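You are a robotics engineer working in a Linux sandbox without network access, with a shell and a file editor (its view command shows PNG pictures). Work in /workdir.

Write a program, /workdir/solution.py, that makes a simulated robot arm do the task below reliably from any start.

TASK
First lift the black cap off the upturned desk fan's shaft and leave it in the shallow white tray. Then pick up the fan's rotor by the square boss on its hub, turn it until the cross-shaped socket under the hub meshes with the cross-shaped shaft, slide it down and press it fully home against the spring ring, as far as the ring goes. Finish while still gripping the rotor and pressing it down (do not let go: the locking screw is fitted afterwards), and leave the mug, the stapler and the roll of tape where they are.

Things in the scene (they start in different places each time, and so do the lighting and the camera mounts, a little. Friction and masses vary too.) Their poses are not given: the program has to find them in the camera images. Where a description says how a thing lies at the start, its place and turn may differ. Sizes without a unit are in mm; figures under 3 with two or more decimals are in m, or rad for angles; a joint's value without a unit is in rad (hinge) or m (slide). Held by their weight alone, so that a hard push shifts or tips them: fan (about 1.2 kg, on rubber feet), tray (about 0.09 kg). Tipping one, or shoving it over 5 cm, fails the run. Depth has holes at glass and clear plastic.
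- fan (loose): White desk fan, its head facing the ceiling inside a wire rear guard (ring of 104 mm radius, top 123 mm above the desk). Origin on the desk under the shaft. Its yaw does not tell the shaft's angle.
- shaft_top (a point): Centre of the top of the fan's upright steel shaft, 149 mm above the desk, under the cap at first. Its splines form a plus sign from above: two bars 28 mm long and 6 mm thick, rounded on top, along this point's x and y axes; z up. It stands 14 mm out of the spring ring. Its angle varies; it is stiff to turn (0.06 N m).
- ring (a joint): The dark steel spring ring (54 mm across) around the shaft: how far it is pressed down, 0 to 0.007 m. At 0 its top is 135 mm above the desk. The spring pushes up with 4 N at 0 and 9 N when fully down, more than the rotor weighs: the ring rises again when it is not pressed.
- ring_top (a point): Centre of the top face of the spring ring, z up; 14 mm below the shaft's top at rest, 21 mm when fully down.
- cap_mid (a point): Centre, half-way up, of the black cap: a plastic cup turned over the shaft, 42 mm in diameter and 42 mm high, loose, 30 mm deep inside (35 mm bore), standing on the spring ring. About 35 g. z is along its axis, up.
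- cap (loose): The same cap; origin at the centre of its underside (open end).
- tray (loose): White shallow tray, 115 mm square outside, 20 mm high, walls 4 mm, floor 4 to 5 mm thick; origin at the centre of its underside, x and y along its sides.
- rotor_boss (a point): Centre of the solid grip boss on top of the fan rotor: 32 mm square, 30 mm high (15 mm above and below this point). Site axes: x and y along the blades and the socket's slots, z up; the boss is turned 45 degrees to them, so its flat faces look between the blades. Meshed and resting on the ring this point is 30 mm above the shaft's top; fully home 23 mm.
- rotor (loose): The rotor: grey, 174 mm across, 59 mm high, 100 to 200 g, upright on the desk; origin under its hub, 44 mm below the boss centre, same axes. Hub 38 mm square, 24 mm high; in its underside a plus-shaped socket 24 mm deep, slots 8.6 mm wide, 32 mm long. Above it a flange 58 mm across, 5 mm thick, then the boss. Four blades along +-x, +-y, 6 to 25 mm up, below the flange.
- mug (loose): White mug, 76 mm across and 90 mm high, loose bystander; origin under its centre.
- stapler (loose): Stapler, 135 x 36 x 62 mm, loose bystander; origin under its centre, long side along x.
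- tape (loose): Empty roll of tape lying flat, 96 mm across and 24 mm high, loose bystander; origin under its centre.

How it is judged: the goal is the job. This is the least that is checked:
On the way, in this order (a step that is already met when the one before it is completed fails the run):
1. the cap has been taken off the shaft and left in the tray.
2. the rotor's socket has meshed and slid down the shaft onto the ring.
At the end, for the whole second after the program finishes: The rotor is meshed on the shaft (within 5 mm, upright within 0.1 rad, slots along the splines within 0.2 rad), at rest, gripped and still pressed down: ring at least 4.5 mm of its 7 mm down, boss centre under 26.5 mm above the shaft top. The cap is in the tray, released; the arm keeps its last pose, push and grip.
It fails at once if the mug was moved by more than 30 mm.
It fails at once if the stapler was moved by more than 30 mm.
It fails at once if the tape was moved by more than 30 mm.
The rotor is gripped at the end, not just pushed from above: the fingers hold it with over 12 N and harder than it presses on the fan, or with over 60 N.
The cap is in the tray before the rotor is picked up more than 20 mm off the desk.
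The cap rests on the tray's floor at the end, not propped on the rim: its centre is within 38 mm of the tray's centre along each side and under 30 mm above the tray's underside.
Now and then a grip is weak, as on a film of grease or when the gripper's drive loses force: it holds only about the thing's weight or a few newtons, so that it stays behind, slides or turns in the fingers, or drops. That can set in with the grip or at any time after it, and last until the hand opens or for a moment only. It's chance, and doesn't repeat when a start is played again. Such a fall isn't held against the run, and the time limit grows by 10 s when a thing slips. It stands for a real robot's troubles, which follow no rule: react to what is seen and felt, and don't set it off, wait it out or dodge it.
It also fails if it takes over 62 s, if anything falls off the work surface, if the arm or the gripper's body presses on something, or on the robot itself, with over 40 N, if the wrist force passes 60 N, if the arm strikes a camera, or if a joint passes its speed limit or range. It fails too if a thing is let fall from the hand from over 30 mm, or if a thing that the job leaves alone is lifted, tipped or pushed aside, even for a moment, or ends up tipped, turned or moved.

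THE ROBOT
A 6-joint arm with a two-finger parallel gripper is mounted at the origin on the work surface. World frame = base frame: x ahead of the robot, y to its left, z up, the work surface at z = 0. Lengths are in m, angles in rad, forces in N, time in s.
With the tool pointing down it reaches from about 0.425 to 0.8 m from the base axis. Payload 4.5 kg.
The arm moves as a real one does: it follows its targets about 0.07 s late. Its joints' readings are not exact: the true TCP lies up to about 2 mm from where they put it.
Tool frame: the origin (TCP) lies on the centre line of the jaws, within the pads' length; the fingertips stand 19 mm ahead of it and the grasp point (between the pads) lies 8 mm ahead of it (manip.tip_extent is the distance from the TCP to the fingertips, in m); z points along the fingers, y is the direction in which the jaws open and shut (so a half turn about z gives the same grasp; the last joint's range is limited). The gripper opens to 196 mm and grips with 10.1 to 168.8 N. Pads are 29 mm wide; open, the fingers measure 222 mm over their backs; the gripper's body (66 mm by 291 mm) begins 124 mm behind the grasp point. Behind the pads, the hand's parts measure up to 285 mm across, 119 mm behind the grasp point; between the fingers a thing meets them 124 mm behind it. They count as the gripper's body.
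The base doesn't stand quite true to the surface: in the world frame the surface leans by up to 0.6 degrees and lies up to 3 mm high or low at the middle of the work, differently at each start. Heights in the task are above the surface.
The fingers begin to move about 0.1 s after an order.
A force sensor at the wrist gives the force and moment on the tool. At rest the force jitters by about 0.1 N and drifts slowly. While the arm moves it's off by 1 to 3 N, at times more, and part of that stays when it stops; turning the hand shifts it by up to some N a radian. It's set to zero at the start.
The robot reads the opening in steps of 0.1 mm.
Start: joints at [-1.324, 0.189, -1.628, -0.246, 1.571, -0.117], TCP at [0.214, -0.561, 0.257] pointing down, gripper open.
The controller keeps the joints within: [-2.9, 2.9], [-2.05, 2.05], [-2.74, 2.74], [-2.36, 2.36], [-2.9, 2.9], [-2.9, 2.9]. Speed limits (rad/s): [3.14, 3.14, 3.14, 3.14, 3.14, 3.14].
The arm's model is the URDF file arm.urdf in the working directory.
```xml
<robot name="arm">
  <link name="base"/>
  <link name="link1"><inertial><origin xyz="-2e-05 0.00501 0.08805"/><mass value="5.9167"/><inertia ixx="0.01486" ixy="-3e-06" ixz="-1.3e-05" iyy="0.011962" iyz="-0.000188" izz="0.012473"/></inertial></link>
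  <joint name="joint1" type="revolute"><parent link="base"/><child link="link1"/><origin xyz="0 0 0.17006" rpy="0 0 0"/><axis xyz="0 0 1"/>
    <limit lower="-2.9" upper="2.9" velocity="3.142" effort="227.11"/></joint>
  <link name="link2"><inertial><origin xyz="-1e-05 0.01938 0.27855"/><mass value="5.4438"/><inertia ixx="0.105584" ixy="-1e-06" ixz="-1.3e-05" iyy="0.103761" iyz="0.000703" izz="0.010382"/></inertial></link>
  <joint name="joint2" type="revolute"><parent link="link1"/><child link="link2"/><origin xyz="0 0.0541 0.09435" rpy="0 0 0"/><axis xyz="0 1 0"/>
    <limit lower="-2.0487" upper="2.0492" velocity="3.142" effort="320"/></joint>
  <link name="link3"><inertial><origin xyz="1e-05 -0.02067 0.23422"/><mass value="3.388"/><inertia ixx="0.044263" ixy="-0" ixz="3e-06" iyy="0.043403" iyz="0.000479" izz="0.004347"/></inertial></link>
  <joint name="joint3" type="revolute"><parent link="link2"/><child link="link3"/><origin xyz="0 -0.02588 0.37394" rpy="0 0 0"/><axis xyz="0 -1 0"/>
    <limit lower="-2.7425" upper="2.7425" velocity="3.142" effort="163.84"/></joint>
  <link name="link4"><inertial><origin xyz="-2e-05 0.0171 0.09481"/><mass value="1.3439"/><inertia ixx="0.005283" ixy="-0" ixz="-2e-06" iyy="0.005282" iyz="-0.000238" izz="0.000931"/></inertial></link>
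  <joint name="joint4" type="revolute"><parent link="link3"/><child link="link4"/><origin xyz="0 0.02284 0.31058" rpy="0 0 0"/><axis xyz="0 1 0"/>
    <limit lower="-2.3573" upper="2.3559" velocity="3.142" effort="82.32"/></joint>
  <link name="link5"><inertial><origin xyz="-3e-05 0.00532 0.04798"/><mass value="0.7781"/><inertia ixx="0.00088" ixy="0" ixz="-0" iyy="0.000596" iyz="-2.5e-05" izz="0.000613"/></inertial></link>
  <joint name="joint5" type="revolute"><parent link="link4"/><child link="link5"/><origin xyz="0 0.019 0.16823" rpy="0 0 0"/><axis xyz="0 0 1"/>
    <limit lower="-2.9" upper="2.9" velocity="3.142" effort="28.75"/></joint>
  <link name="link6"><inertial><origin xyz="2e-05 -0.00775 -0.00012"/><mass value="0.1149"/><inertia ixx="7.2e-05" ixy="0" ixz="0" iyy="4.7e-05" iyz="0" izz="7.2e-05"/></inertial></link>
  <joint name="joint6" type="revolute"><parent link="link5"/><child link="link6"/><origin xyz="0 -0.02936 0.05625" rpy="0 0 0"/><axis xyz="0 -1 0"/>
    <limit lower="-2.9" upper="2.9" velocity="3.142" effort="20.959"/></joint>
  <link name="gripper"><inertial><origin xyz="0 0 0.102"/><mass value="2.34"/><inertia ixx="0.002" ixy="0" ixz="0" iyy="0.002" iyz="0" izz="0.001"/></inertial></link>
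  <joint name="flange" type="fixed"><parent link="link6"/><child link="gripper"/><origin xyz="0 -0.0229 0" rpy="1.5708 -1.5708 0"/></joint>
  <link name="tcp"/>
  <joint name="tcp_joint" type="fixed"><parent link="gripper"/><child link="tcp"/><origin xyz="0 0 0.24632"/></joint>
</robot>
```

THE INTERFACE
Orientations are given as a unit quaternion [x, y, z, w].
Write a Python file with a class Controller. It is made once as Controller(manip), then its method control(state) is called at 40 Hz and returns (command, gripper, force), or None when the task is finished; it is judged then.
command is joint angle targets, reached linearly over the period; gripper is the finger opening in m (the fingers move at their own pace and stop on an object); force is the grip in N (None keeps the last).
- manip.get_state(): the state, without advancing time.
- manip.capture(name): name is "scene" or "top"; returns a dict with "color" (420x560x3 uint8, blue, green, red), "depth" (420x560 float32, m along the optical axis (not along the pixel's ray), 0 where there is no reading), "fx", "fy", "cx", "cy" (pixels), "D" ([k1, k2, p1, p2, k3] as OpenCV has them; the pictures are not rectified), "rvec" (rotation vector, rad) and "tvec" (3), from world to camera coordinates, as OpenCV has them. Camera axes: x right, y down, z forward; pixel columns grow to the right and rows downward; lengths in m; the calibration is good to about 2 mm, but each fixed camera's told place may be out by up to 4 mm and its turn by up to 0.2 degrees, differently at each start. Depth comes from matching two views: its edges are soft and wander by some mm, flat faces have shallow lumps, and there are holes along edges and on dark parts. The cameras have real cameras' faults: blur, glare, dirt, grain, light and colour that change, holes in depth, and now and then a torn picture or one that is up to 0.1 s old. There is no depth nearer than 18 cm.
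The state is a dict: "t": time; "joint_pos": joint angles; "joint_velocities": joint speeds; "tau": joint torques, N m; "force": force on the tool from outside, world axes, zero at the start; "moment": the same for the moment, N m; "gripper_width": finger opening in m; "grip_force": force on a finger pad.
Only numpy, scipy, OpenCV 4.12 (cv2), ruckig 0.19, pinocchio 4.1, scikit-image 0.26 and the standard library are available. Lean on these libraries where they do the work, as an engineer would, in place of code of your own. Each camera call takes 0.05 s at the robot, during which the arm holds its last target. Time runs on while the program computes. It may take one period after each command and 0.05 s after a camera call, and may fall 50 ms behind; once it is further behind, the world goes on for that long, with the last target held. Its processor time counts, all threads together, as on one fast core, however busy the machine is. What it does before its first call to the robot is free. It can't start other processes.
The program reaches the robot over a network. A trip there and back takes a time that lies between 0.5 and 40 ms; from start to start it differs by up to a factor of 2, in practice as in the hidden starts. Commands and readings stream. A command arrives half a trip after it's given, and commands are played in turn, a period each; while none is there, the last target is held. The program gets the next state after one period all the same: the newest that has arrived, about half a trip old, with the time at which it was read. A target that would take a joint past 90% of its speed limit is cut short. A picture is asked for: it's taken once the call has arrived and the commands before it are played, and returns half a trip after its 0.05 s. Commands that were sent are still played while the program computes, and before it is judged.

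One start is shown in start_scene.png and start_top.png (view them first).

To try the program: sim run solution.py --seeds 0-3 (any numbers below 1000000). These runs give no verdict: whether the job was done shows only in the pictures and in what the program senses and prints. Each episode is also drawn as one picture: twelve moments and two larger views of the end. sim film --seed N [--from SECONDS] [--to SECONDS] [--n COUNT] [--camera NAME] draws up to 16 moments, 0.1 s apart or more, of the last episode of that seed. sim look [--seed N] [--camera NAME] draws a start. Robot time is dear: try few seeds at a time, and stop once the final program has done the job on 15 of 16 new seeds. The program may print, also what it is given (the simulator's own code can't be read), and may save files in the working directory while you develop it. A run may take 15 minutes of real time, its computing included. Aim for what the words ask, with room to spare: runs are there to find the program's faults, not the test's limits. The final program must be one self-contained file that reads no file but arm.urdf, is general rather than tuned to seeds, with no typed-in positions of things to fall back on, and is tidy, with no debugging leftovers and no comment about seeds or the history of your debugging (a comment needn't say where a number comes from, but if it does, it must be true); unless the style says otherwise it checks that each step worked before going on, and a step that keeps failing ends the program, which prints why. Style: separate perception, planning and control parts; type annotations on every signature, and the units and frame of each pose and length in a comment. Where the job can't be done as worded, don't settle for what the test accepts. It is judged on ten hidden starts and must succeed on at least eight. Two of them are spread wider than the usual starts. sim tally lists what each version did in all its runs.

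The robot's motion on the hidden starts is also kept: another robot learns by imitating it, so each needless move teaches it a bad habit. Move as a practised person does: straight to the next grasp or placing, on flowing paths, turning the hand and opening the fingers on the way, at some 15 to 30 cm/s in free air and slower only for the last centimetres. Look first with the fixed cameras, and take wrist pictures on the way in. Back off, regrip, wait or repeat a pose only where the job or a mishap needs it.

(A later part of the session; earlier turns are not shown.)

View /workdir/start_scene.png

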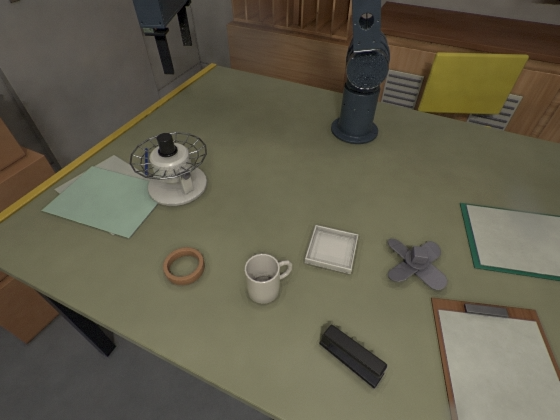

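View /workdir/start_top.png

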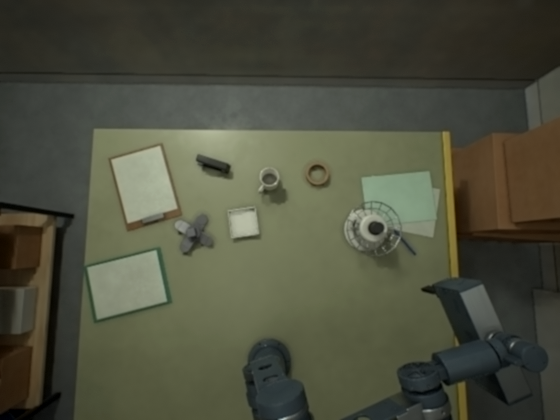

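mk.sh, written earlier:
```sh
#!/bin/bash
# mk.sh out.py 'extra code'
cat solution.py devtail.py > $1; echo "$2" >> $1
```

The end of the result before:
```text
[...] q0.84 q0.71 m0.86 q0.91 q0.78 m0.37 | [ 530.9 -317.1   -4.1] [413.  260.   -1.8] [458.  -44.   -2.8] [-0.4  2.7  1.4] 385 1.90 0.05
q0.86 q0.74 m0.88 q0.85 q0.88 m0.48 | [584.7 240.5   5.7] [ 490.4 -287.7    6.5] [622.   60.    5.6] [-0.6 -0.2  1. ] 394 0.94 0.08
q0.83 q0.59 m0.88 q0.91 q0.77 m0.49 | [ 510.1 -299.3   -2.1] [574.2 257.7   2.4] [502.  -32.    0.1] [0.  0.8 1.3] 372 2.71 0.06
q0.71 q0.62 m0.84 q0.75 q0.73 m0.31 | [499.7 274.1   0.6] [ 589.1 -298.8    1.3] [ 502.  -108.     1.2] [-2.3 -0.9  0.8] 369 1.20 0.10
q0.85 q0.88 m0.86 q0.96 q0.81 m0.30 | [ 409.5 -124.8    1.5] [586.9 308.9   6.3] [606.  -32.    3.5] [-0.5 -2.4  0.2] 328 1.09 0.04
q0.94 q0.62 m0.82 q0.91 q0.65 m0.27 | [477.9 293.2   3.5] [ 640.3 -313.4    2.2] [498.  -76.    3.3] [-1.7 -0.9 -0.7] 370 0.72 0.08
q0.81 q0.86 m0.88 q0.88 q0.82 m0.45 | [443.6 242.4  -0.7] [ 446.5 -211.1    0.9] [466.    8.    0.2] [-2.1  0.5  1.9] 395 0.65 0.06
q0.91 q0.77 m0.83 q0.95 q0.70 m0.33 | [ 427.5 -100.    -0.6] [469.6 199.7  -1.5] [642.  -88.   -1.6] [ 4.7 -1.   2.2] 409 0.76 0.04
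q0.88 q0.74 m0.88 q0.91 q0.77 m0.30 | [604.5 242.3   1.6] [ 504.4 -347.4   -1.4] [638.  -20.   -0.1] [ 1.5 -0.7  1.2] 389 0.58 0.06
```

```bash
cd /workdir; ./mk.sh dev.py 'PROBE=True'; time sim run dev.py --seeds 1-4
```

```text
seed 1: ran (24.23 s, 0.89 s of it while the program computed)
  peaks (forces smoothed over 0.04 s; joint_speed as a share of its limit): {'wrist_N': 18.76, 'joint_speed': 0.27}
  printed:
    corr [ 3.2  1.8 -5.4  8.1 -0.1  0. ] lean [0.007 0.003]
    Done: the cap is in the tray and the rotor is held fully home.
    t_done 18.21 final-level [ -1.4  -1.2 -22.1  12.5] push 17.1 grip 90.0
    push after 1s 19.9
    PROBE dx,play,dy,play [-2.1   0.14 -1.29  2.75]
    logs/2175767.pkl
seed 2: ran (31.12 s, 1.63 s of it while the program computed)
  peaks (forces smoothed over 0.04 s; joint_speed as a share of its limit): {'wrist_N': 17.58, 'joint_speed': 0.34}
  printed:
    The rotor slipped; looking for it.
    corr [ -2.5  -1.  -10.3  -1.3  -0.   -0. ] lean [-0.003  0.006]
    Done: the cap is in the tray and the rotor is held fully home.
    t_done 23.9 final-level [  0.8   0.4 -20.9   0.1] push 16.8 grip 89.9
    push after 1s 14.1
    PROBE dx,play,dy,play [-0.16  2.7   0.6   2.67]
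    logs/2176096.pkl
seed 3: ran (23.71 s, 0.55 s of it while the program computed)
  peaks (forces smoothed over 0.04 s; joint_speed as a share of its limit): {'wrist_N': 18.41, 'joint_speed': 0.25}
  printed:
    corr [  0.9   2.6  -8.8 -21.4  -0.2  -0. ] lean [-0.006  0.004]
    Done: the cap is in the tray and the rotor is held fully home.
    t_done 17.56 final-level [ -0.   -0.1 -21.3 -33.7] push 19.1 grip 89.9
    push after 1s 14.3
    PROBE dx,play,dy,play [0.62 0.13 0.28 2.82]
    logs/2175815.pkl
seed 4: ran (26.48 s, 0.53 s of it while the program computed)
  peaks (forces smoothed over 0.04 s; joint_speed as a share of its limit): {'wrist_N': 19.16, 'joint_speed': 0.25}
  printed:
    corr [  1.5   0.2  -8.8 -12.8   0.1   0. ] lean [ 0.002 -0.004]
    Done: the cap is in the tray and the rotor is held fully home.
    t_done 19.24 final-level [ -0.1  -0.1 -21.3   1.5] push 18.7 grip 89.9
    push after 1s 17.7
    PROBE dx,play,dy,play [-0.26  2.63  0.04  2.68]
    logs/2175776.pkl
seed 1 drawn, picture: /workdir/pics/film_18_1.png
seed 2 drawn, picture: /workdir/pics/film_18_2.png
seed 3 drawn, picture: /workdir/pics/film_18_3.png
seed 4 drawn, picture: /workdir/pics/film_18_4.png
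4 run

real	1m49.417s
user	0m0.030s
sys	0m0.017s
```

View /workdir/pics/film_18_2.png

```bash
cd /workdir; cat > show.py <<'E'
import pickle,sys,numpy as np
np.set_printoptions(precision=1,suppress=True,linewidth=200)
log,pics,info=pickle.load(open(sys.argv[1],'rb'))
t0,t1,step=(float(sys.argv[2]),float(sys.argv[3]),int(sys.argv[4])) if len(sys.argv)>2 else (0,0,1)
last=None;n=0
if t1==0:
    import itertools
    for ph,g in itertools.groupby(log,lambda r:r[0]):
        g=list(g); F=np.array([r[1]['force'] for r in g]); M=np.array([r[1]['moment'] for r in g])
        print(f"{g[0][1]['t']:.2f}-{g[-1][1]['t']:.2f} {ph:45s}",g[-1][2][:4]*[1e3,1e3,1e3,57.3],'Fz %.1f %.1f'%(F[:,2].min(),F[:,2].max()),'Flat %.1f'%(np.linalg.norm(M[:,:2],axis=1).max()/.29))
for i,(ph,st,cmd,act,z) in enumerate(log):
    if not t0<=st['t']<t1: continue
    if ph!=last: n=0; print('--',ph)
    if n%step==0: print(f"{st['t']:.2f}",cmd[:4]*[1e3,1e3,1e3,57.3],(act-cmd[:3])*1e3,st['force']-z[:3],((st['moment']-z[3:])*1e3).round(),f"{st['gripper_width']*1e3:.1f} {st['grip_force']:.1f}")
    last=ph;n+=1
E
python show.py logs/2176096.pkl; python show.py logs/2175767.pkl; python show.py logs/2175767.pkl 14 19.4 3
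```

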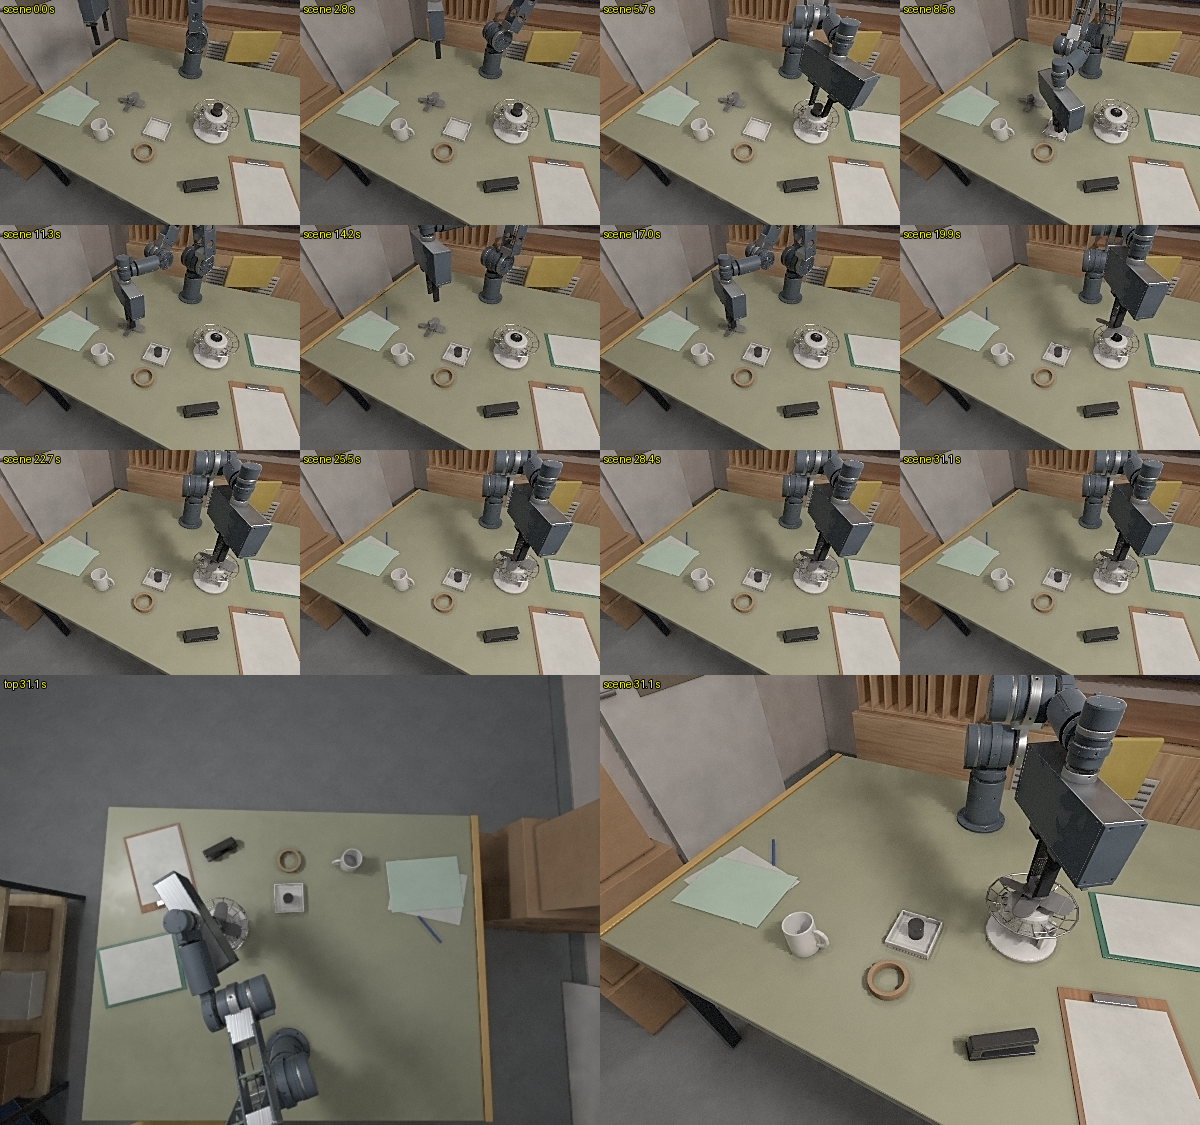

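```text
0.00-5.50 stow_cap/follow                               [467.7 251.9 169.8 -38.3] Fz -3.4 2.9 Flat 0.7
5.53-5.55 stow_cap/hold                                 [467.7 251.9 169.8 -38.3] Fz -0.2 -0.2 Flat 0.1
5.58-5.92 stow_cap/close                                [467.7 251.9 169.8 -38.3] Fz -0.1 0.9 Flat 0.5
5.95-8.03 stow_cap/follow                               [581.8   7.6  43.  -38.3] Fz -3.2 3.1 Flat 0.9
8.05-8.55 stow_cap/touch_down                           [581.8   7.6  35.2 -38.3] Fz -0.8 0.6 Flat 0.1
8.57-8.62 stow_cap/touch_down/stop_here                 [581.8   7.6  36.9 -38.3] Fz 8.5 12.2 Flat 3.3
8.65-8.82 stow_cap/open                                 [581.8   7.6  36.9 -38.3] Fz -0.7 11.2 Flat 2.8
8.85-11.47 grip_rotor/follow                             [ 465.5 -220.8   52.5  -38.3] Fz -4.1 3.2 Flat 0.8
11.50-11.50 grip_rotor                                    [ 465.5 -220.8   52.5  -38.3] Fz -0.4 -0.4 Flat 0.0
11.53-11.97 fit_rotor/close                               [ 465.5 -220.8   52.5  -38.3] Fz -0.7 1.7 Flat 0.6
12.00-12.60 fit_rotor/follow                              [ 465.6 -183.6  105.2  -38.8] Fz -3.0 1.9 Flat 1.2
12.62-13.93 search/glide/follow                           [ 465.6 -183.6  250.   -38.8] Fz -2.1 3.1 Flat 0.9
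13.95-14.07 search/hold                                   [ 465.6 -183.6  250.   -38.8] Fz -0.3 0.1 Flat 0.1
14.10-17.23 grip_rotor/follow                             [ 466.9 -214.6   51.8  -37.4] Fz -2.5 2.8 Flat 0.4
17.26-17.26 grip_rotor                                    [ 466.9 -214.6   51.8  -37.4] Fz -0.4 -0.4 Flat 0.2
17.28-17.73 fit_rotor/close                               [ 466.9 -214.6   51.8  -37.4] Fz -0.2 0.2 Flat 0.4
17.76-20.48 fit_rotor/follow                              [467.5 251.5 214.8 -56.1] Fz -3.5 1.9 Flat 1.1
20.51-20.63 fit_rotor/hold                                [467.5 251.5 214.8 -56.1] Fz -1.9 -1.1 Flat 0.1
20.66-21.15 fit_rotor/glide/follow                        [465.3 250.6 207.6 -56.2] Fz -1.3 -0.2 Flat 0.1
21.18-21.90 fit_rotor/mesh                                [465.3 250.6 197.1 -56.2] Fz -2.2 -0.4 Flat 0.3
21.93-23.88 fit_rotor/press_home                          [463.6 250.3 182.1 -56.2] Fz -1.2 18.4 Flat 4.4
23.90-24.88 hold                                          [463.6 250.3 182.1 -56.2] Fz 12.5 15.4 Flat 2.6
24.90-25.30 glide/follow                                  [463.5 250.2 191.6 -56.2] Fz 1.3 12.9 Flat 4.8
25.32-25.60 hold                                          [463.5 250.2 191.6 -56.2] Fz -1.1 1.0 Flat 5.9
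25.62-27.38 all/probe                                     [463.  250.2 191.6 -56.2] Fz -2.7 -0.7 Flat 6.0
27.40-27.62 glide/follow                                  [464.9 250.2 191.6 -56.2] Fz -2.1 -1.4 Flat 2.6
27.65-27.73 hold                                          [464.9 250.2 191.6 -56.2] Fz -1.1 -0.9 Flat 0.1
27.75-29.38 all/probe                                     [464.9 249.2 191.6 -56.2] Fz -1.6 -0.5 Flat 3.2
29.40-29.62 glide/follow                                  [464.9 251.1 191.6 -56.2] Fz -1.6 -0.9 Flat 2.7
29.65-29.73 hold                                          [464.9 251.1 191.6 -56.2] Fz -1.0 -0.6 Flat 0.2
29.75-29.75 all                                           [464.9 251.1 191.6 -56.2] Fz -1.1 -1.1 Flat 0.1
0.00-3.60 stow_cap/follow                               [ 532.4 -317.5  163.9  -73.7] Fz -2.5 3.7 Flat 0.9
3.62-3.65 stow_cap/hold                                 [ 532.4 -317.5  163.9  -73.7] Fz -0.9 -0.9 Flat 0.1
3.67-4.03 stow_cap/close                                [ 532.3 -317.5  163.9  -73.7] Fz -0.6 -0.0 Flat 0.3
4.05-6.17 stow_cap/follow                               [458.4 -44.1  40.1 -73.7] Fz -2.9 2.4 Flat 1.0
6.20-6.78 stow_cap/touch_down                           [458.4 -44.1  31.1 -73.7] Fz -1.1 0.2 Flat 0.1
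6.80-6.85 stow_cap/touch_down/stop_here                 [458.4 -44.1  32.7 -73.7] Fz 11.2 15.3 Flat 4.4
6.88-7.05 stow_cap/open                                 [458.4 -44.1  32.7 -73.7] Fz -0.1 12.6 Flat 3.3
7.08-9.88 grip_rotor/follow                             [413.4 259.9  53.4 -73.7] Fz -2.3 2.8 Flat 0.9
9.90-9.90 grip_rotor                                    [413.4 259.9  53.4 -73.7] Fz -0.5 -0.5 Flat 0.1
9.93-10.43 fit_rotor/close                               [413.4 259.9  53.4 -73.7] Fz -0.4 3.0 Flat 1.5
10.46-13.63 fit_rotor/follow                              [ 532.8 -317.6  208.9  -82.8] Fz -4.4 3.3 Flat 1.8
13.66-13.78 fit_rotor/hold                                [ 532.8 -317.6  208.9  -82.8] Fz -2.0 -1.5 Flat 0.2
13.81-14.21 fit_rotor/glide/follow                        [ 535.4 -316.1  206.1  -82.4] Fz -1.9 -0.6 Flat 0.2
14.23-15.11 fit_rotor/mesh                                [ 534.5 -317.1  197.1  -81.7] Fz -2.1 2.2 Flat 4.0
15.13-18.18 fit_rotor/press_home                          [ 532.8 -315.8  179.3  -81.6] Fz -2.0 19.1 Flat 6.5
18.21-19.18 hold                                          [ 532.8 -315.8  179.3  -81.6] Fz 15.4 18.6 Flat 3.9
19.21-19.61 glide/follow                                  [ 532.9 -315.8  188.8  -81.6] Fz 2.3 18.3 Flat 6.0
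19.63-19.91 hold                                          [ 532.9 -315.8  188.8  -81.6] Fz 1.4 2.0 Flat 6.5
19.93-20.86 all/probe                                     [ 533.1 -315.8  188.8  -81.6] Fz -2.4 2.6 Flat 6.5
20.88-21.06 glide/follow                                  [ 533.8 -315.8  188.8  -81.6] Fz -1.6 0.3 Flat 5.6
21.08-21.16 hold                                          [ 533.8 -315.8  188.8  -81.6] Fz -1.8 -1.5 Flat 5.6
21.18-22.33 all/probe                                     [ 533.8 -319.1  188.8  -81.6] Fz -2.8 -1.1 Flat 5.4
22.36-22.58 glide/follow                                  [ 533.8 -317.1  188.8  -81.6] Fz -1.3 1.2 Flat 3.0
22.61-22.68 hold                                          [ 533.8 -317.1  188.8  -81.6] Fz 0.7 0.9 Flat 0.6
22.71-22.71 all                                           [ 533.8 -317.1  188.8  -81.6] Fz 0.5 0.5 Flat 0.6
-- fit_rotor/glide/follow
14.06 [ 532.9 -317.5  208.7  -82.7] [-0.1 -0.1  0.3] [ 0.2  0.1 -0.3] [-5. -0. -2.] 31.6 90.0
14.13 [ 533.9 -317.   207.6  -82.6] [-1.1 -0.7  1.3] [-0.2  0.2  0. ] [17. 18.  3.] 31.6 90.0
14.21 [ 535.4 -316.1  206.1  -82.4] [-2.2 -1.7  2.3] [-0.4 -0.5  1.1] [-66.  59.  -1.] 31.6 90.0
-- fit_rotor/mesh
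14.23 [ 535.4 -316.1  205.8  -82.4] [-1.8 -1.6  2.3] [-0.5 -0.5  1.5] [-56.  41.  -4.] 31.6 90.0
14.31 [ 535.4 -316.1  204.7  -82.4] [-0.7 -0.8  1.7] [ 0.3  0.  -0. ] [ 31. -70.   8.] 31.6 90.0
14.38 [ 535.4 -316.1  203.7  -82.4] [-0.3 -0.4  1.4] [-0.5 -0.2  0.4] [ 9. -5. -7.] 31.6 90.0
14.46 [ 535.4 -316.1  202.6  -82.4] [-0.2 -0.2  1.5] [-0.5  0.6 -0.4] [ -4.   0. -17.] 31.6 90.0
14.53 [ 535.4 -316.1  201.6  -82.4] [-0.1 -0.2  1.5] [-0.5  0.2 -0.1] [ 6.  2. -2.] 31.6 90.0
14.61 [ 535.4 -316.1  200.5  -82.4] [-0.1 -0.1  1.6] [0.1 0.3 0.2] [ 1.  4. -0.] 31.6 90.0
14.68 [ 535.4 -316.1  199.5  -82.4] [-0.  -0.1  1.6] [-0.2 -0.1  0.5] [-72.  63.   3.] 31.6 90.0
14.76 [ 535.3 -316.2  198.4  -82.4] [ 0.1 -0.1  1.8] [-1.1 -1.4  1.9] [-537.  482.   20.] 31.6 90.0
14.83 [ 535.1 -316.4  198.2  -82.3] [ 0.2 -0.1  1.1] [-2.  -2.2  2.7] [-732.  676.   39.] 31.6 90.0
14.91 [ 534.9 -316.7  198.   -82. ] [0.3 0.1 0.6] [-2.5 -2.9  1.4] [-929.  750.   53.] 31.6 90.0
14.98 [ 534.7 -316.9  197.7  -81.8] [0.2 0.4 0.4] [-1.5 -2.3  1.1] [-714.  472.   30.] 31.6 90.0
15.06 [ 534.6 -317.1  197.3  -81.7] [0.2 0.5 0.4] [-1.  -1.3  0.6] [-439.  343.   22.] 31.6 90.0
-- fit_rotor/press_home
15.13 [ 534.5 -317.2  196.4  -81.7] [0.2 0.5 0.9] [-1.  -1.6  0.8] [-353.  261.   18.] 31.6 90.0
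15.21 [ 534.5 -317.2  194.6  -81.6] [0.3 0.5 2.4] [-1.1 -1.3  0.7] [-236.  212.   24.] 31.6 90.0
15.28 [ 534.4 -317.3  192.7  -81.6] [0.4 0.4 2.9] [-0.6 -0.1  0.1] [-157.  104.    0.] 31.6 90.0
15.36 [ 534.4 -317.3  190.8  -81.6] [0.2 0.4 2.8] [ 0.2 -0.9  0.2] [-70.  42.  13.] 31.6 90.0
15.43 [ 534.4 -317.3  189.   -81.6] [0.2 0.4 2.7] [-0.3 -0.5  1. ] [-12.   5.   4.] 31.6 90.0
15.51 [ 534.4 -317.3  187.3  -81.6] [0.1 0.4 2.5] [0.3 0.2 0.2] [-5. -1. -1.] 31.6 90.0
15.58 [ 534.4 -317.3  186.   -81.6] [0.2 0.2 2.2] [-1.3  0.1  3.2] [146. 187.  -1.] 31.6 90.0
15.66 [ 534.2 -317.1  185.   -81.6] [ 0.6 -0.   2. ] [-2.9  2.   5.1] [541. 706.   9.] 31.6 90.0
15.73 [ 534.  -317.   184.4  -81.6] [ 0.7 -0.2  1.7] [-2.   2.   5.7] [465. 479.  14.] 31.6 90.0
15.81 [ 534.  -316.9  183.9  -81.6] [ 0.7 -0.2  1.6] [-0.9  1.4  6.2] [319. 184.  14.] 31.6 90.0
15.88 [ 534.  -316.8  183.5  -81.6] [ 0.7 -0.3  1.5] [-0.6  0.5  6.8] [126. -74.  12.] 31.6 90.0
15.96 [ 534.  -316.8  183.2  -81.6] [ 0.7 -0.3  1.4] [-0.7  0.6  7.3] [143. -39.  12.] 31.6 90.0
16.03 [ 534.  -316.8  183.   -81.6] [ 0.7 -0.3  1.3] [-1.2  0.4  7.3] [154.   8.   1.] 31.6 90.0
16.11 [ 534.  -316.7  182.8  -81.6] [ 0.7 -0.3  1.3] [-1.1  0.1  7.6] [161.  41.  11.] 31.6 90.0
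16.18 [ 534.  -316.7  182.6  -81.6] [ 0.7 -0.4  1.3] [-1.1  0.8  7.8] [174.  68.  16.] 31.6 90.0
16.26 [ 533.9 -316.7  182.4  -81.6] [ 0.7 -0.4  1.3] [-0.9  0.6  8. ] [170.  77.   2.] 31.6 90.0
16.33 [ 533.9 -316.6  182.2  -81.6] [ 0.7 -0.5  1.4] [-0.9  0.6  8.2] [157.  73.  -3.] 31.6 90.0
16.41 [ 533.9 -316.6  182.   -81.6] [ 0.7 -0.5  1.4] [-1.   0.4  8.3] [160.  81.   8.] 31.6 90.0
16.48 [ 533.9 -316.5  181.8  -81.6] [ 0.7 -0.5  1.4] [-1.1  0.2  8.4] [154.  78.   9.] 31.6 90.0
16.56 [ 533.9 -316.5  181.6  -81.6] [ 0.7 -0.6  1.4] [-0.9  0.4  8. ] [146.  73.  10.] 31.6 90.0
16.63 [ 533.9 -316.5  181.4  -81.6] [ 0.7 -0.6  1.5] [-0.9  0.5  8.5] [133.  88.  10.] 31.6 90.0
16.71 [ 533.9 -316.5  181.2  -81.6] [ 0.7 -0.6  1.5] [-1.   0.5  8.6] [127.  85.  13.] 31.6 90.0
16.78 [ 533.9 -316.4  181.   -81.6] [ 0.7 -0.6  1.5] [-1.1  0.4  8.8] [128.  95.  15.] 31.6 90.0
16.86 [ 533.9 -316.4  180.8  -81.6] [ 0.8 -0.7  1.5] [-0.9  0.5  8.9] [121. 101.  14.] 31.6 90.0
16.93 [ 533.8 -316.4  180.6  -81.6] [ 0.8 -0.7  1.6] [-0.8  0.4  9.1] [120.  90.   7.] 31.6 90.0
17.01 [ 533.8 -316.4  180.5  -81.6] [ 0.8 -0.7  1.6] [-1.   0.2  9.2] [102.  91.  10.] 31.6 90.0
17.08 [ 533.8 -316.3  180.3  -81.6] [ 0.8 -0.7  1.6] [-1.   0.2  9.3] [91. 95. 14.] 31.6 90.0
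17.16 [ 533.8 -316.3  180.1  -81.6] [ 0.8 -0.7  1.6] [-0.8  0.5  9.6] [99. 97.  9.] 31.6 90.0
17.23 [ 533.8 -316.3  180.   -81.6] [ 0.8 -0.7  1.7] [-0.9  0.4  9.6] [ 87. 110.   8.] 31.6 90.0
17.31 [ 533.8 -316.3  179.8  -81.6] [ 0.8 -0.7  1.7] [-0.8  0.4  9.4] [ 84. 101.  14.] 31.6 90.0
17.38 [ 533.6 -316.2  179.7  -81.6] [ 1.  -0.9  1.8] [-2.5  1.6 12.2] [393. 632.   7.] 31.6 90.0
17.46 [ 533.3 -316.1  179.6  -81.6] [ 1.3 -1.   1.8] [-3.7  2.2 15.7] [ 666. 1069.    2.] 31.6 90.0
17.53 [ 532.9 -315.8  179.6  -81.6] [ 1.7 -1.3  1.7] [-5.2  3.4 20.4] [ 991. 1606.  -10.] 31.6 90.0
17.61 [ 532.6 -315.6  179.7  -81.6] [ 2.  -1.4  1.7] [-2.5  1.5 17.8] [375. 619.   6.] 31.6 90.0
17.68 [ 532.7 -315.7  179.6  -81.6] [ 1.7 -1.3  1.8] [ 1.7 -1.4 13.4] [-483. -734.    4.] 31.6 90.0
17.76 [ 532.9 -315.8  179.5  -81.6] [ 1.5 -1.1  1.9] [ 2.  -1.3 13.3] [-476. -689.   10.] 31.6 90.0
17.83 [ 533.1 -315.9  179.5  -81.6] [ 1.3 -1.   2. ] [ 1.8 -1.2 13.3] [-470. -674.    0.] 31.6 90.0
17.91 [ 533.3 -316.1  179.4  -81.6] [ 1.1 -0.8  2. ] [ 2.1 -1.3 13.4] [-472. -687.    4.] 31.6 90.0
17.98 [ 533.4 -316.1  179.3  -81.6] [ 1.  -0.8  2.1] [-0.3  0.1 14.3] [-53.  -5.  -2.] 31.6 90.0
18.06 [ 533.2 -316.   179.3  -81.6] [ 1.3 -1.   2.1] [-2.7  1.8 17. ] [480. 858. -19.] 31.6 90.0
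18.13 [ 533.  -315.9  179.3  -81.6] [ 1.6 -1.1  2.1] [-3.1  1.9 17.1] [484. 868. -18.] 31.6 90.0
-- hold
18.21 [ 532.8 -315.8  179.3  -81.6] [ 1.7 -1.2  2.1] [-2.9  1.8 17.1] [450. 830. -13.] 31.6 90.0
18.28 [ 532.8 -315.8  179.3  -81.6] [ 1.7 -1.2  2.1] [-3.   1.9 20. ] [502. 902. -13.] 31.6 90.0
18.36 [ 532.8 -315.8  179.3  -81.6] [ 1.7 -1.2  2.1] [-3.3  2.1 19.9] [551. 971. -23.] 31.6 90.0
18.43 [ 532.8 -315.8  179.3  -81.6] [ 1.7 -1.2  2.1] [-3.4  1.9 19.9] [547. 975. -12.] 31.6 90.0
18.51 [ 532.8 -315.8  179.3  -81.6] [ 1.7 -1.2  2.1] [-3.3  1.8 20. ] [553. 965. -22.] 31.6 90.0
18.58 [ 532.8 -315.8  179.3  -81.6] [ 1.7 -1.2  2.1] [-3.2  1.9 20.1] [546. 973. -16.] 31.6 90.0
18.66 [ 532.8 -315.8  179.3  -81.6] [ 1.7 -1.2  2.1] [-3.3  2.  20.1] [542. 976. -15.] 31.6 90.0
18.73 [ 532.8 -315.8  179.3  -81.6] [ 1.7 -1.2  2.1] [-3.2  1.8 20. ] [542. 971. -10.] 31.6 90.0
18.81 [ 532.8 -315.8  179.3  -81.6] [ 1.7 -1.2  2.1] [-3.2  1.9 20. ] [545. 976. -15.] 31.6 90.0
18.88 [ 532.8 -315.8  179.3  -81.6] [ 1.7 -1.2  2.1] [-3.2  1.9 20. ] [551. 982. -14.] 31.6 90.0
18.96 [ 532.8 -315.8  179.3  -81.6] [ 1.7 -1.2  2.1] [-3.1  1.8 20. ] [549. 983. -13.] 31.6 90.0
19.03 [ 532.8 -315.8  179.3  -81.6] [ 1.7 -1.2  2.1] [-3.4  1.7 20.2] [546. 970. -15.] 31.6 90.0
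19.11 [ 532.8 -315.8  179.3  -81.6] [ 1.7 -1.2  2.1] [-3.5  1.8 20.1] [545. 972. -21.] 31.6 90.0
19.18 [ 532.8 -315.8  179.3  -81.6] [ 1.7 -1.2  2.1] [-3.4  1.8 20.1] [552. 981. -15.] 31.6 90.0
-- glide/follow
19.21 [ 532.8 -315.8  179.3  -81.6] [ 1.7 -1.2  2. ] [-3.3  2.  19.9] [550. 966. -29.] 31.6 90.0
19.28 [ 532.8 -315.8  180.6  -81.6] [ 1.7 -1.2  0.8] [-3.4  2.  20. ] [553. 971. -23.] 31.6 90.0
19.36 [ 532.8 -315.8  183.6  -81.6] [ 1.6 -1.1 -2.2] [ 1.6 -1.2 12. ] [-408. -571.    9.] 31.6 90.0
```

```bash
cd /workdir; python show.py logs/2176096.pkl 11.4 13.2 1 | cut -c1-130; cat > plotpath.py <<'E'
import pickle,sys,numpy as np,cv2
rows=[]
for f in sys.argv[1:]:
    log,pics,info=pickle.load(open(f,'rb')); t=np.array([r[1]['t'] for r in log]); P=np.array([r[3] for r in log])
    a=np.full((300,1800,3),255,np.uint8)
    cv2.polylines(a,[np.c_[(P[:,1]+.6)*700,290-P[:,2]*700].astype(np.int32)],False,(0,0,0))
    for k,c in(('fan',(255,0,0)),('tray',(0,160,0))):
        p=info[k][:3,3]; r,h=(.104,.123) if k=='fan' else (.057,.02); cv2.rectangle(a,(int((p[1]+.6-r)*700),290),(int((p[1]+.6+r)*700),int(290-h*700)),c)
    v=np.linalg.norm(np.diff(P,axis=0),axis=1)/np.maximum(np.diff(t),.025)
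    cv2.polylines(a,[np.c_[750+t[1:]*40,290-v*700].astype(np.int32)],False,(0,0,255))
    y=np.array([r[2][3] for r in log]); cv2.polylines(a,[np.c_[750+t*40,60-(y+1.2)*60].astype(np.int32)],False,(255,0,0))
    rows.append(a)
cv2.imwrite('pics/d.png',np.vstack(rows))
E
python plotpath.py logs/21*.pkl
```

View /workdir/pics/d.png

```text
-- grip_rotor/follow
11.40 [ 465.5 -220.8   52.6  -38.3] [-0.2 -0.2  2. ] [ 0.5 -0.5  0.2] [-15. -21.  -3.] 64.1 0.0
11.43 [ 465.5 -220.8   52.5  -38.3] [-0.2 -0.2  1.5] [0.7 0.2 0.2] [ -9. -15.  -0.] 64.1 0.0
11.45 [ 465.5 -220.8   52.5  -38.3] [-0.1 -0.2  1.1] [ 0.4 -0.2  0.2] [ -6. -10.  -2.] 64.1 0.0
11.47 [ 465.5 -220.8   52.5  -38.3] [-0.1 -0.1  0.8] [ 0.3 -0.4  0.2] [ -1. -24.  13.] 64.1 0.0
-- grip_rotor
11.50 [ 465.5 -220.8   52.5  -38.3] [-0.1 -0.1  0.5] [ 0.4 -0.5 -0.2] [ -1. -29.  11.] 64.1 0.0
-- fit_rotor/close
11.53 [ 465.5 -220.8   52.5  -38.3] [-0.  -0.1  0.3] [ 0.6 -0.3 -0.5] [ -0. -24.   8.] 64.1 0.0
11.95 [ 465.5 -220.8   52.5  -38.3] [ 0.1 -0.   0.2] [ 0.2 -0.2  1.8] [93. 60. 10.] 31.7 90.0
11.97 [ 465.5 -220.8   52.5  -38.3] [ 0.1 -0.   0.2] [ 0.3 -0.1  1.9] [118. 112.  14.] 31.7 90.0
-- fit_rotor/follow
12.00 [ 465.5 -220.8   52.6  -38.3] [ 0.1 -0.   0. ] [ 0.1 -0.   2.1] [135. 143.  20.] 31.7 90.0
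12.03 [ 465.5 -220.8   52.9  -38.3] [ 0.1 -0.  -0.2] [ 0.  -0.6  1.7] [  3. 102.  16.] 31.7 50.6
12.05 [ 465.5 -220.9   53.3  -38.3] [ 0.1 -0.  -0.6] [ 0.4 -0.7  1.5] [-30.  50.  12.] 31.9 21.5
12.07 [ 465.5 -220.9   54.   -38.3] [ 0.1 -0.  -1.4] [ 0.5 -0.4  0.9] [-5.  3. -2.] 32.0 9.6
12.10 [ 465.5 -220.9   55.1  -38.3] [ 0.1 -0.  -2.4] [ 0.7 -0.3  0.7] [ 15. -22.   6.] 32.0 6.7
12.12 [ 465.5 -220.9   56.5  -38.3] [ 0.1 -0.  -3.9] [ 1.3 -0.7  0.8] [ -23. -109.   -2.] 32.0 5.9
12.15 [ 465.5 -220.9   58.3  -38.3] [-0.   0.1 -5.7] [ 1.7  0.2 -0.3] [  25. -206.    4.] 32.0 5.7
12.18 [ 465.5 -220.9   60.5  -38.3] [-0.3  0.3 -7.8] [ 1.1 -0.1 -1.9] [-37. -68.   2.] 32.0 5.6
12.20 [ 465.5 -220.8   63.1  -38.3] [ -0.7   0.5 -10. ] [ 0.9 -0.7 -1.8] [ 12. -23.  -5.] 32.0 5.6
12.22 [ 465.5 -220.4   65.9  -38.3] [ -0.9   0.3 -12. ] [ 1.8 -0.6 -2.2] [ 68. -44.  -0.] 32.0 5.6
12.25 [ 465.5 -219.7   69.   -38.3] [ -1.1  -0.4 -13.7] [ 1.5 -0.3 -2.8] [ 51. -39.  -2.] 32.0 5.6
12.28 [ 465.5 -218.4   72.3  -38.3] [ -1.1  -1.7 -15.2] [ 1.2 -1.2 -1.9] [ 24. -19.  14.] 32.0 5.6
12.30 [ 465.5 -216.5   75.7  -38.3] [ -1.1  -3.6 -16.3] [ 0.9 -1.1 -1.4] [-103.   27.    8.] 32.0 5.6
12.32 [ 465.5 -214.    79.2  -38.4] [ -1.   -5.9 -17.2] [ 0.9 -1.1 -1.3] [-152.    9.   19.] 32.0 5.6
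12.35 [ 465.5 -210.8   82.8  -38.4] [ -0.9  -8.7 -17.9] [ 0.6 -1.4 -0.7] [-213.   20.    4.] 32.0 5.6
12.38 [ 465.5 -207.1   86.5  -38.4] [ -0.9 -11.6 -18.4] [ 0.3 -1.8 -1.5] [-269.    1.   -1.] 31.9 5.6
12.40 [ 465.6 -202.8   90.2  -38.5] [ -0.8 -14.6 -18.8] [ 0.3 -1.3 -0. ] [-296.    4.    6.] 31.9 5.6
12.43 [ 465.6 -198.    94.   -38.6] [ -0.7 -17.6 -19. ] [ 0.3 -1.4 -0.1] [-325.    8.   11.] 31.7 5.1
12.45 [ 465.6 -193.9   97.2  -38.7] [ -0.7 -19.2 -18.7] [ 1.  -2.9  0.4] [-328.   -8.    1.] 22.8 0.0
12.47 [ 465.6 -190.4   99.9  -38.7] [ -0.6 -19.6 -17.7] [ 0.7 -4.   0.2] [-243.  -31.   -3.] 13.6 0.0
12.50 [ 465.6 -187.7  102.   -38.8] [ -0.5 -18.6 -16.1] [ 1.4 -4.5 -0.1] [-221.   -1.   11.] 7.9 0.0
12.53 [ 465.6 -185.6  103.6  -38.8] [ -0.4 -16.6 -13.9] [ 1.3 -2.3 -0.4] [-27. -23.   5.] 4.8 0.0
12.55 [ 465.6 -184.2  104.7  -38.8] [ -0.2 -14.  -11.3] [ 1.4 -0.6  0.7] [110. -32.   9.] 2.8 0.0
12.57 [ 465.6 -183.6  105.2  -38.8] [  0.  -10.9  -8.6] [2.  1.6 0.8] [190. -39.  -7.] 1.6 0.0
12.60 [ 465.6 -183.6  105.2  -38.8] [ 0.2 -7.6 -5.8] [-0.   1.   1.8] [240. -46.   2.] 1.0 0.0
-- search/glide/follow
12.62 [ 465.6 -183.6  105.4  -38.8] [ 0.3 -4.9 -3.7] [0.3 0.6 3.2] [257. -39.  -4.] 0.6 0.0
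12.65 [ 465.6 -183.6  105.8  -38.8] [ 0.3 -2.9 -2.4] [0.9 1.9 3.3] [277. -27.  -1.] 0.4 0.0
12.68 [ 465.6 -183.6  106.3  -38.8] [ 0.3 -1.5 -1.9] [0.5 2.1 2.9] [272. -23.   4.] 0.4 0.0
12.70 [ 465.6 -183.6  107.   -38.8] [ 0.3 -0.7 -2. ] [0.9 0.6 2.3] [172. -32.  -0.] 0.4 0.0
12.72 [ 465.6 -183.6  108.1  -38.8] [ 0.2 -0.3 -2.9] [1.7 0.1 1.4] [ 84. -45.  10.] 0.4 0.0
12.75 [ 465.6 -183.6  109.5  -38.8] [-0.  -0.  -4.1] [1.3 0.4 0.3] [ 48. -25.  -5.] 0.4 0.0
12.78 [ 465.6 -183.6  111.2  -38.8] [-0.3  0.1 -5.7] [ 0.9  0.6 -0.5] [16. -5.  2.] 1.3 0.0
12.80 [ 465.6 -183.6  113.3  -38.8] [-0.5  0.3 -7.5] [ 0.7  0.6 -0.8] [19. -5.  2.] 4.0 0.0
12.82 [ 465.6 -183.6  116.   -38.8] [-0.6  0.3 -9.5] [ 0.5  0.6 -0.6] [10. -3. 10.] 8.0 0.0
12.85 [ 465.6 -183.6  119.   -38.8] [ -0.7   0.4 -11.5] [ 0.4  1.1 -0.4] [5. 4. 2.] 12.5 0.0
12.88 [ 465.6 -183.6  122.4  -38.8] [ -0.7   0.4 -13.6] [ 0.2  1.3 -0.7] [  5. -27.  -2.] 17.6 0.0
12.90 [ 465.6 -183.6  126.3  -38.8] [ -0.7   0.4 -15.6] [ 0.   0.5 -1.8] [  3. -12.   5.] 22.8 0.0
12.93 [ 465.6 -183.6  130.6  -38.8] [ -0.7   0.4 -17.7] [-0.2  0.1 -1.5] [  1. -25.   4.] 28.2 0.0
12.95 [ 465.6 -183.6  135.4  -38.8] [ -0.7   0.4 -19.9] [ 1.2 -1.  -1.1] [ -7. -17.   4.] 33.5 0.0
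12.97 [ 465.6 -183.6  140.5  -38.8] [ -0.7   0.4 -22. ] [ 0.9 -0.4 -1.8] [ -4. -23.  -2.] 39.0 0.0
13.00 [ 465.6 -183.6  146.2  -38.8] [ -0.7   0.4 -24.2] [ 0.3 -0.5 -1.9] [  4. -23.   4.] 44.6 0.0
13.03 [ 465.6 -183.6  152.2  -38.8] [ -0.6   0.3 -26.4] [-0.1  0.4 -0.6] [  2. -13.   5.] 50.1 0.0
13.05 [ 465.6 -183.6  158.6  -38.8] [ -0.6   0.3 -28.4] [ 1.   0.7 -0.8] [ -7. -16.   6.] 55.4 0.0
13.07 [ 465.6 -183.6  165.3  -38.8] [ -0.6   0.3 -30.4] [ 1.  -0.3 -1.3] [  5. -11.   5.] 58.9 0.0
13.10 [ 465.6 -183.6  172.1  -38.8] [ -0.6   0.3 -32. ] [ 1.9  0.9 -1.6] [ -9. -16.   2.] 60.9 0.0
13.12 [ 465.6 -183.6  178.9  -38.8] [ -0.6   0.3 -33.1] [ 1.1  0.6 -0. ] [ -2. -14.  -2.] 62.3 0.0
13.15 [ 465.6 -183.6  185.5  -38.8] [ -0.5   0.3 -33.7] [ 2.4 -0.5 -0.4] [  3. -18.   3.] 62.9 0.0
13.18 [ 465.6 -183.6  191.7  -38.8] [ -0.5   0.2 -33.5] [ 0.8 -0.5 -1.4] [ -2. -20.   3.] 63.3 0.0
```

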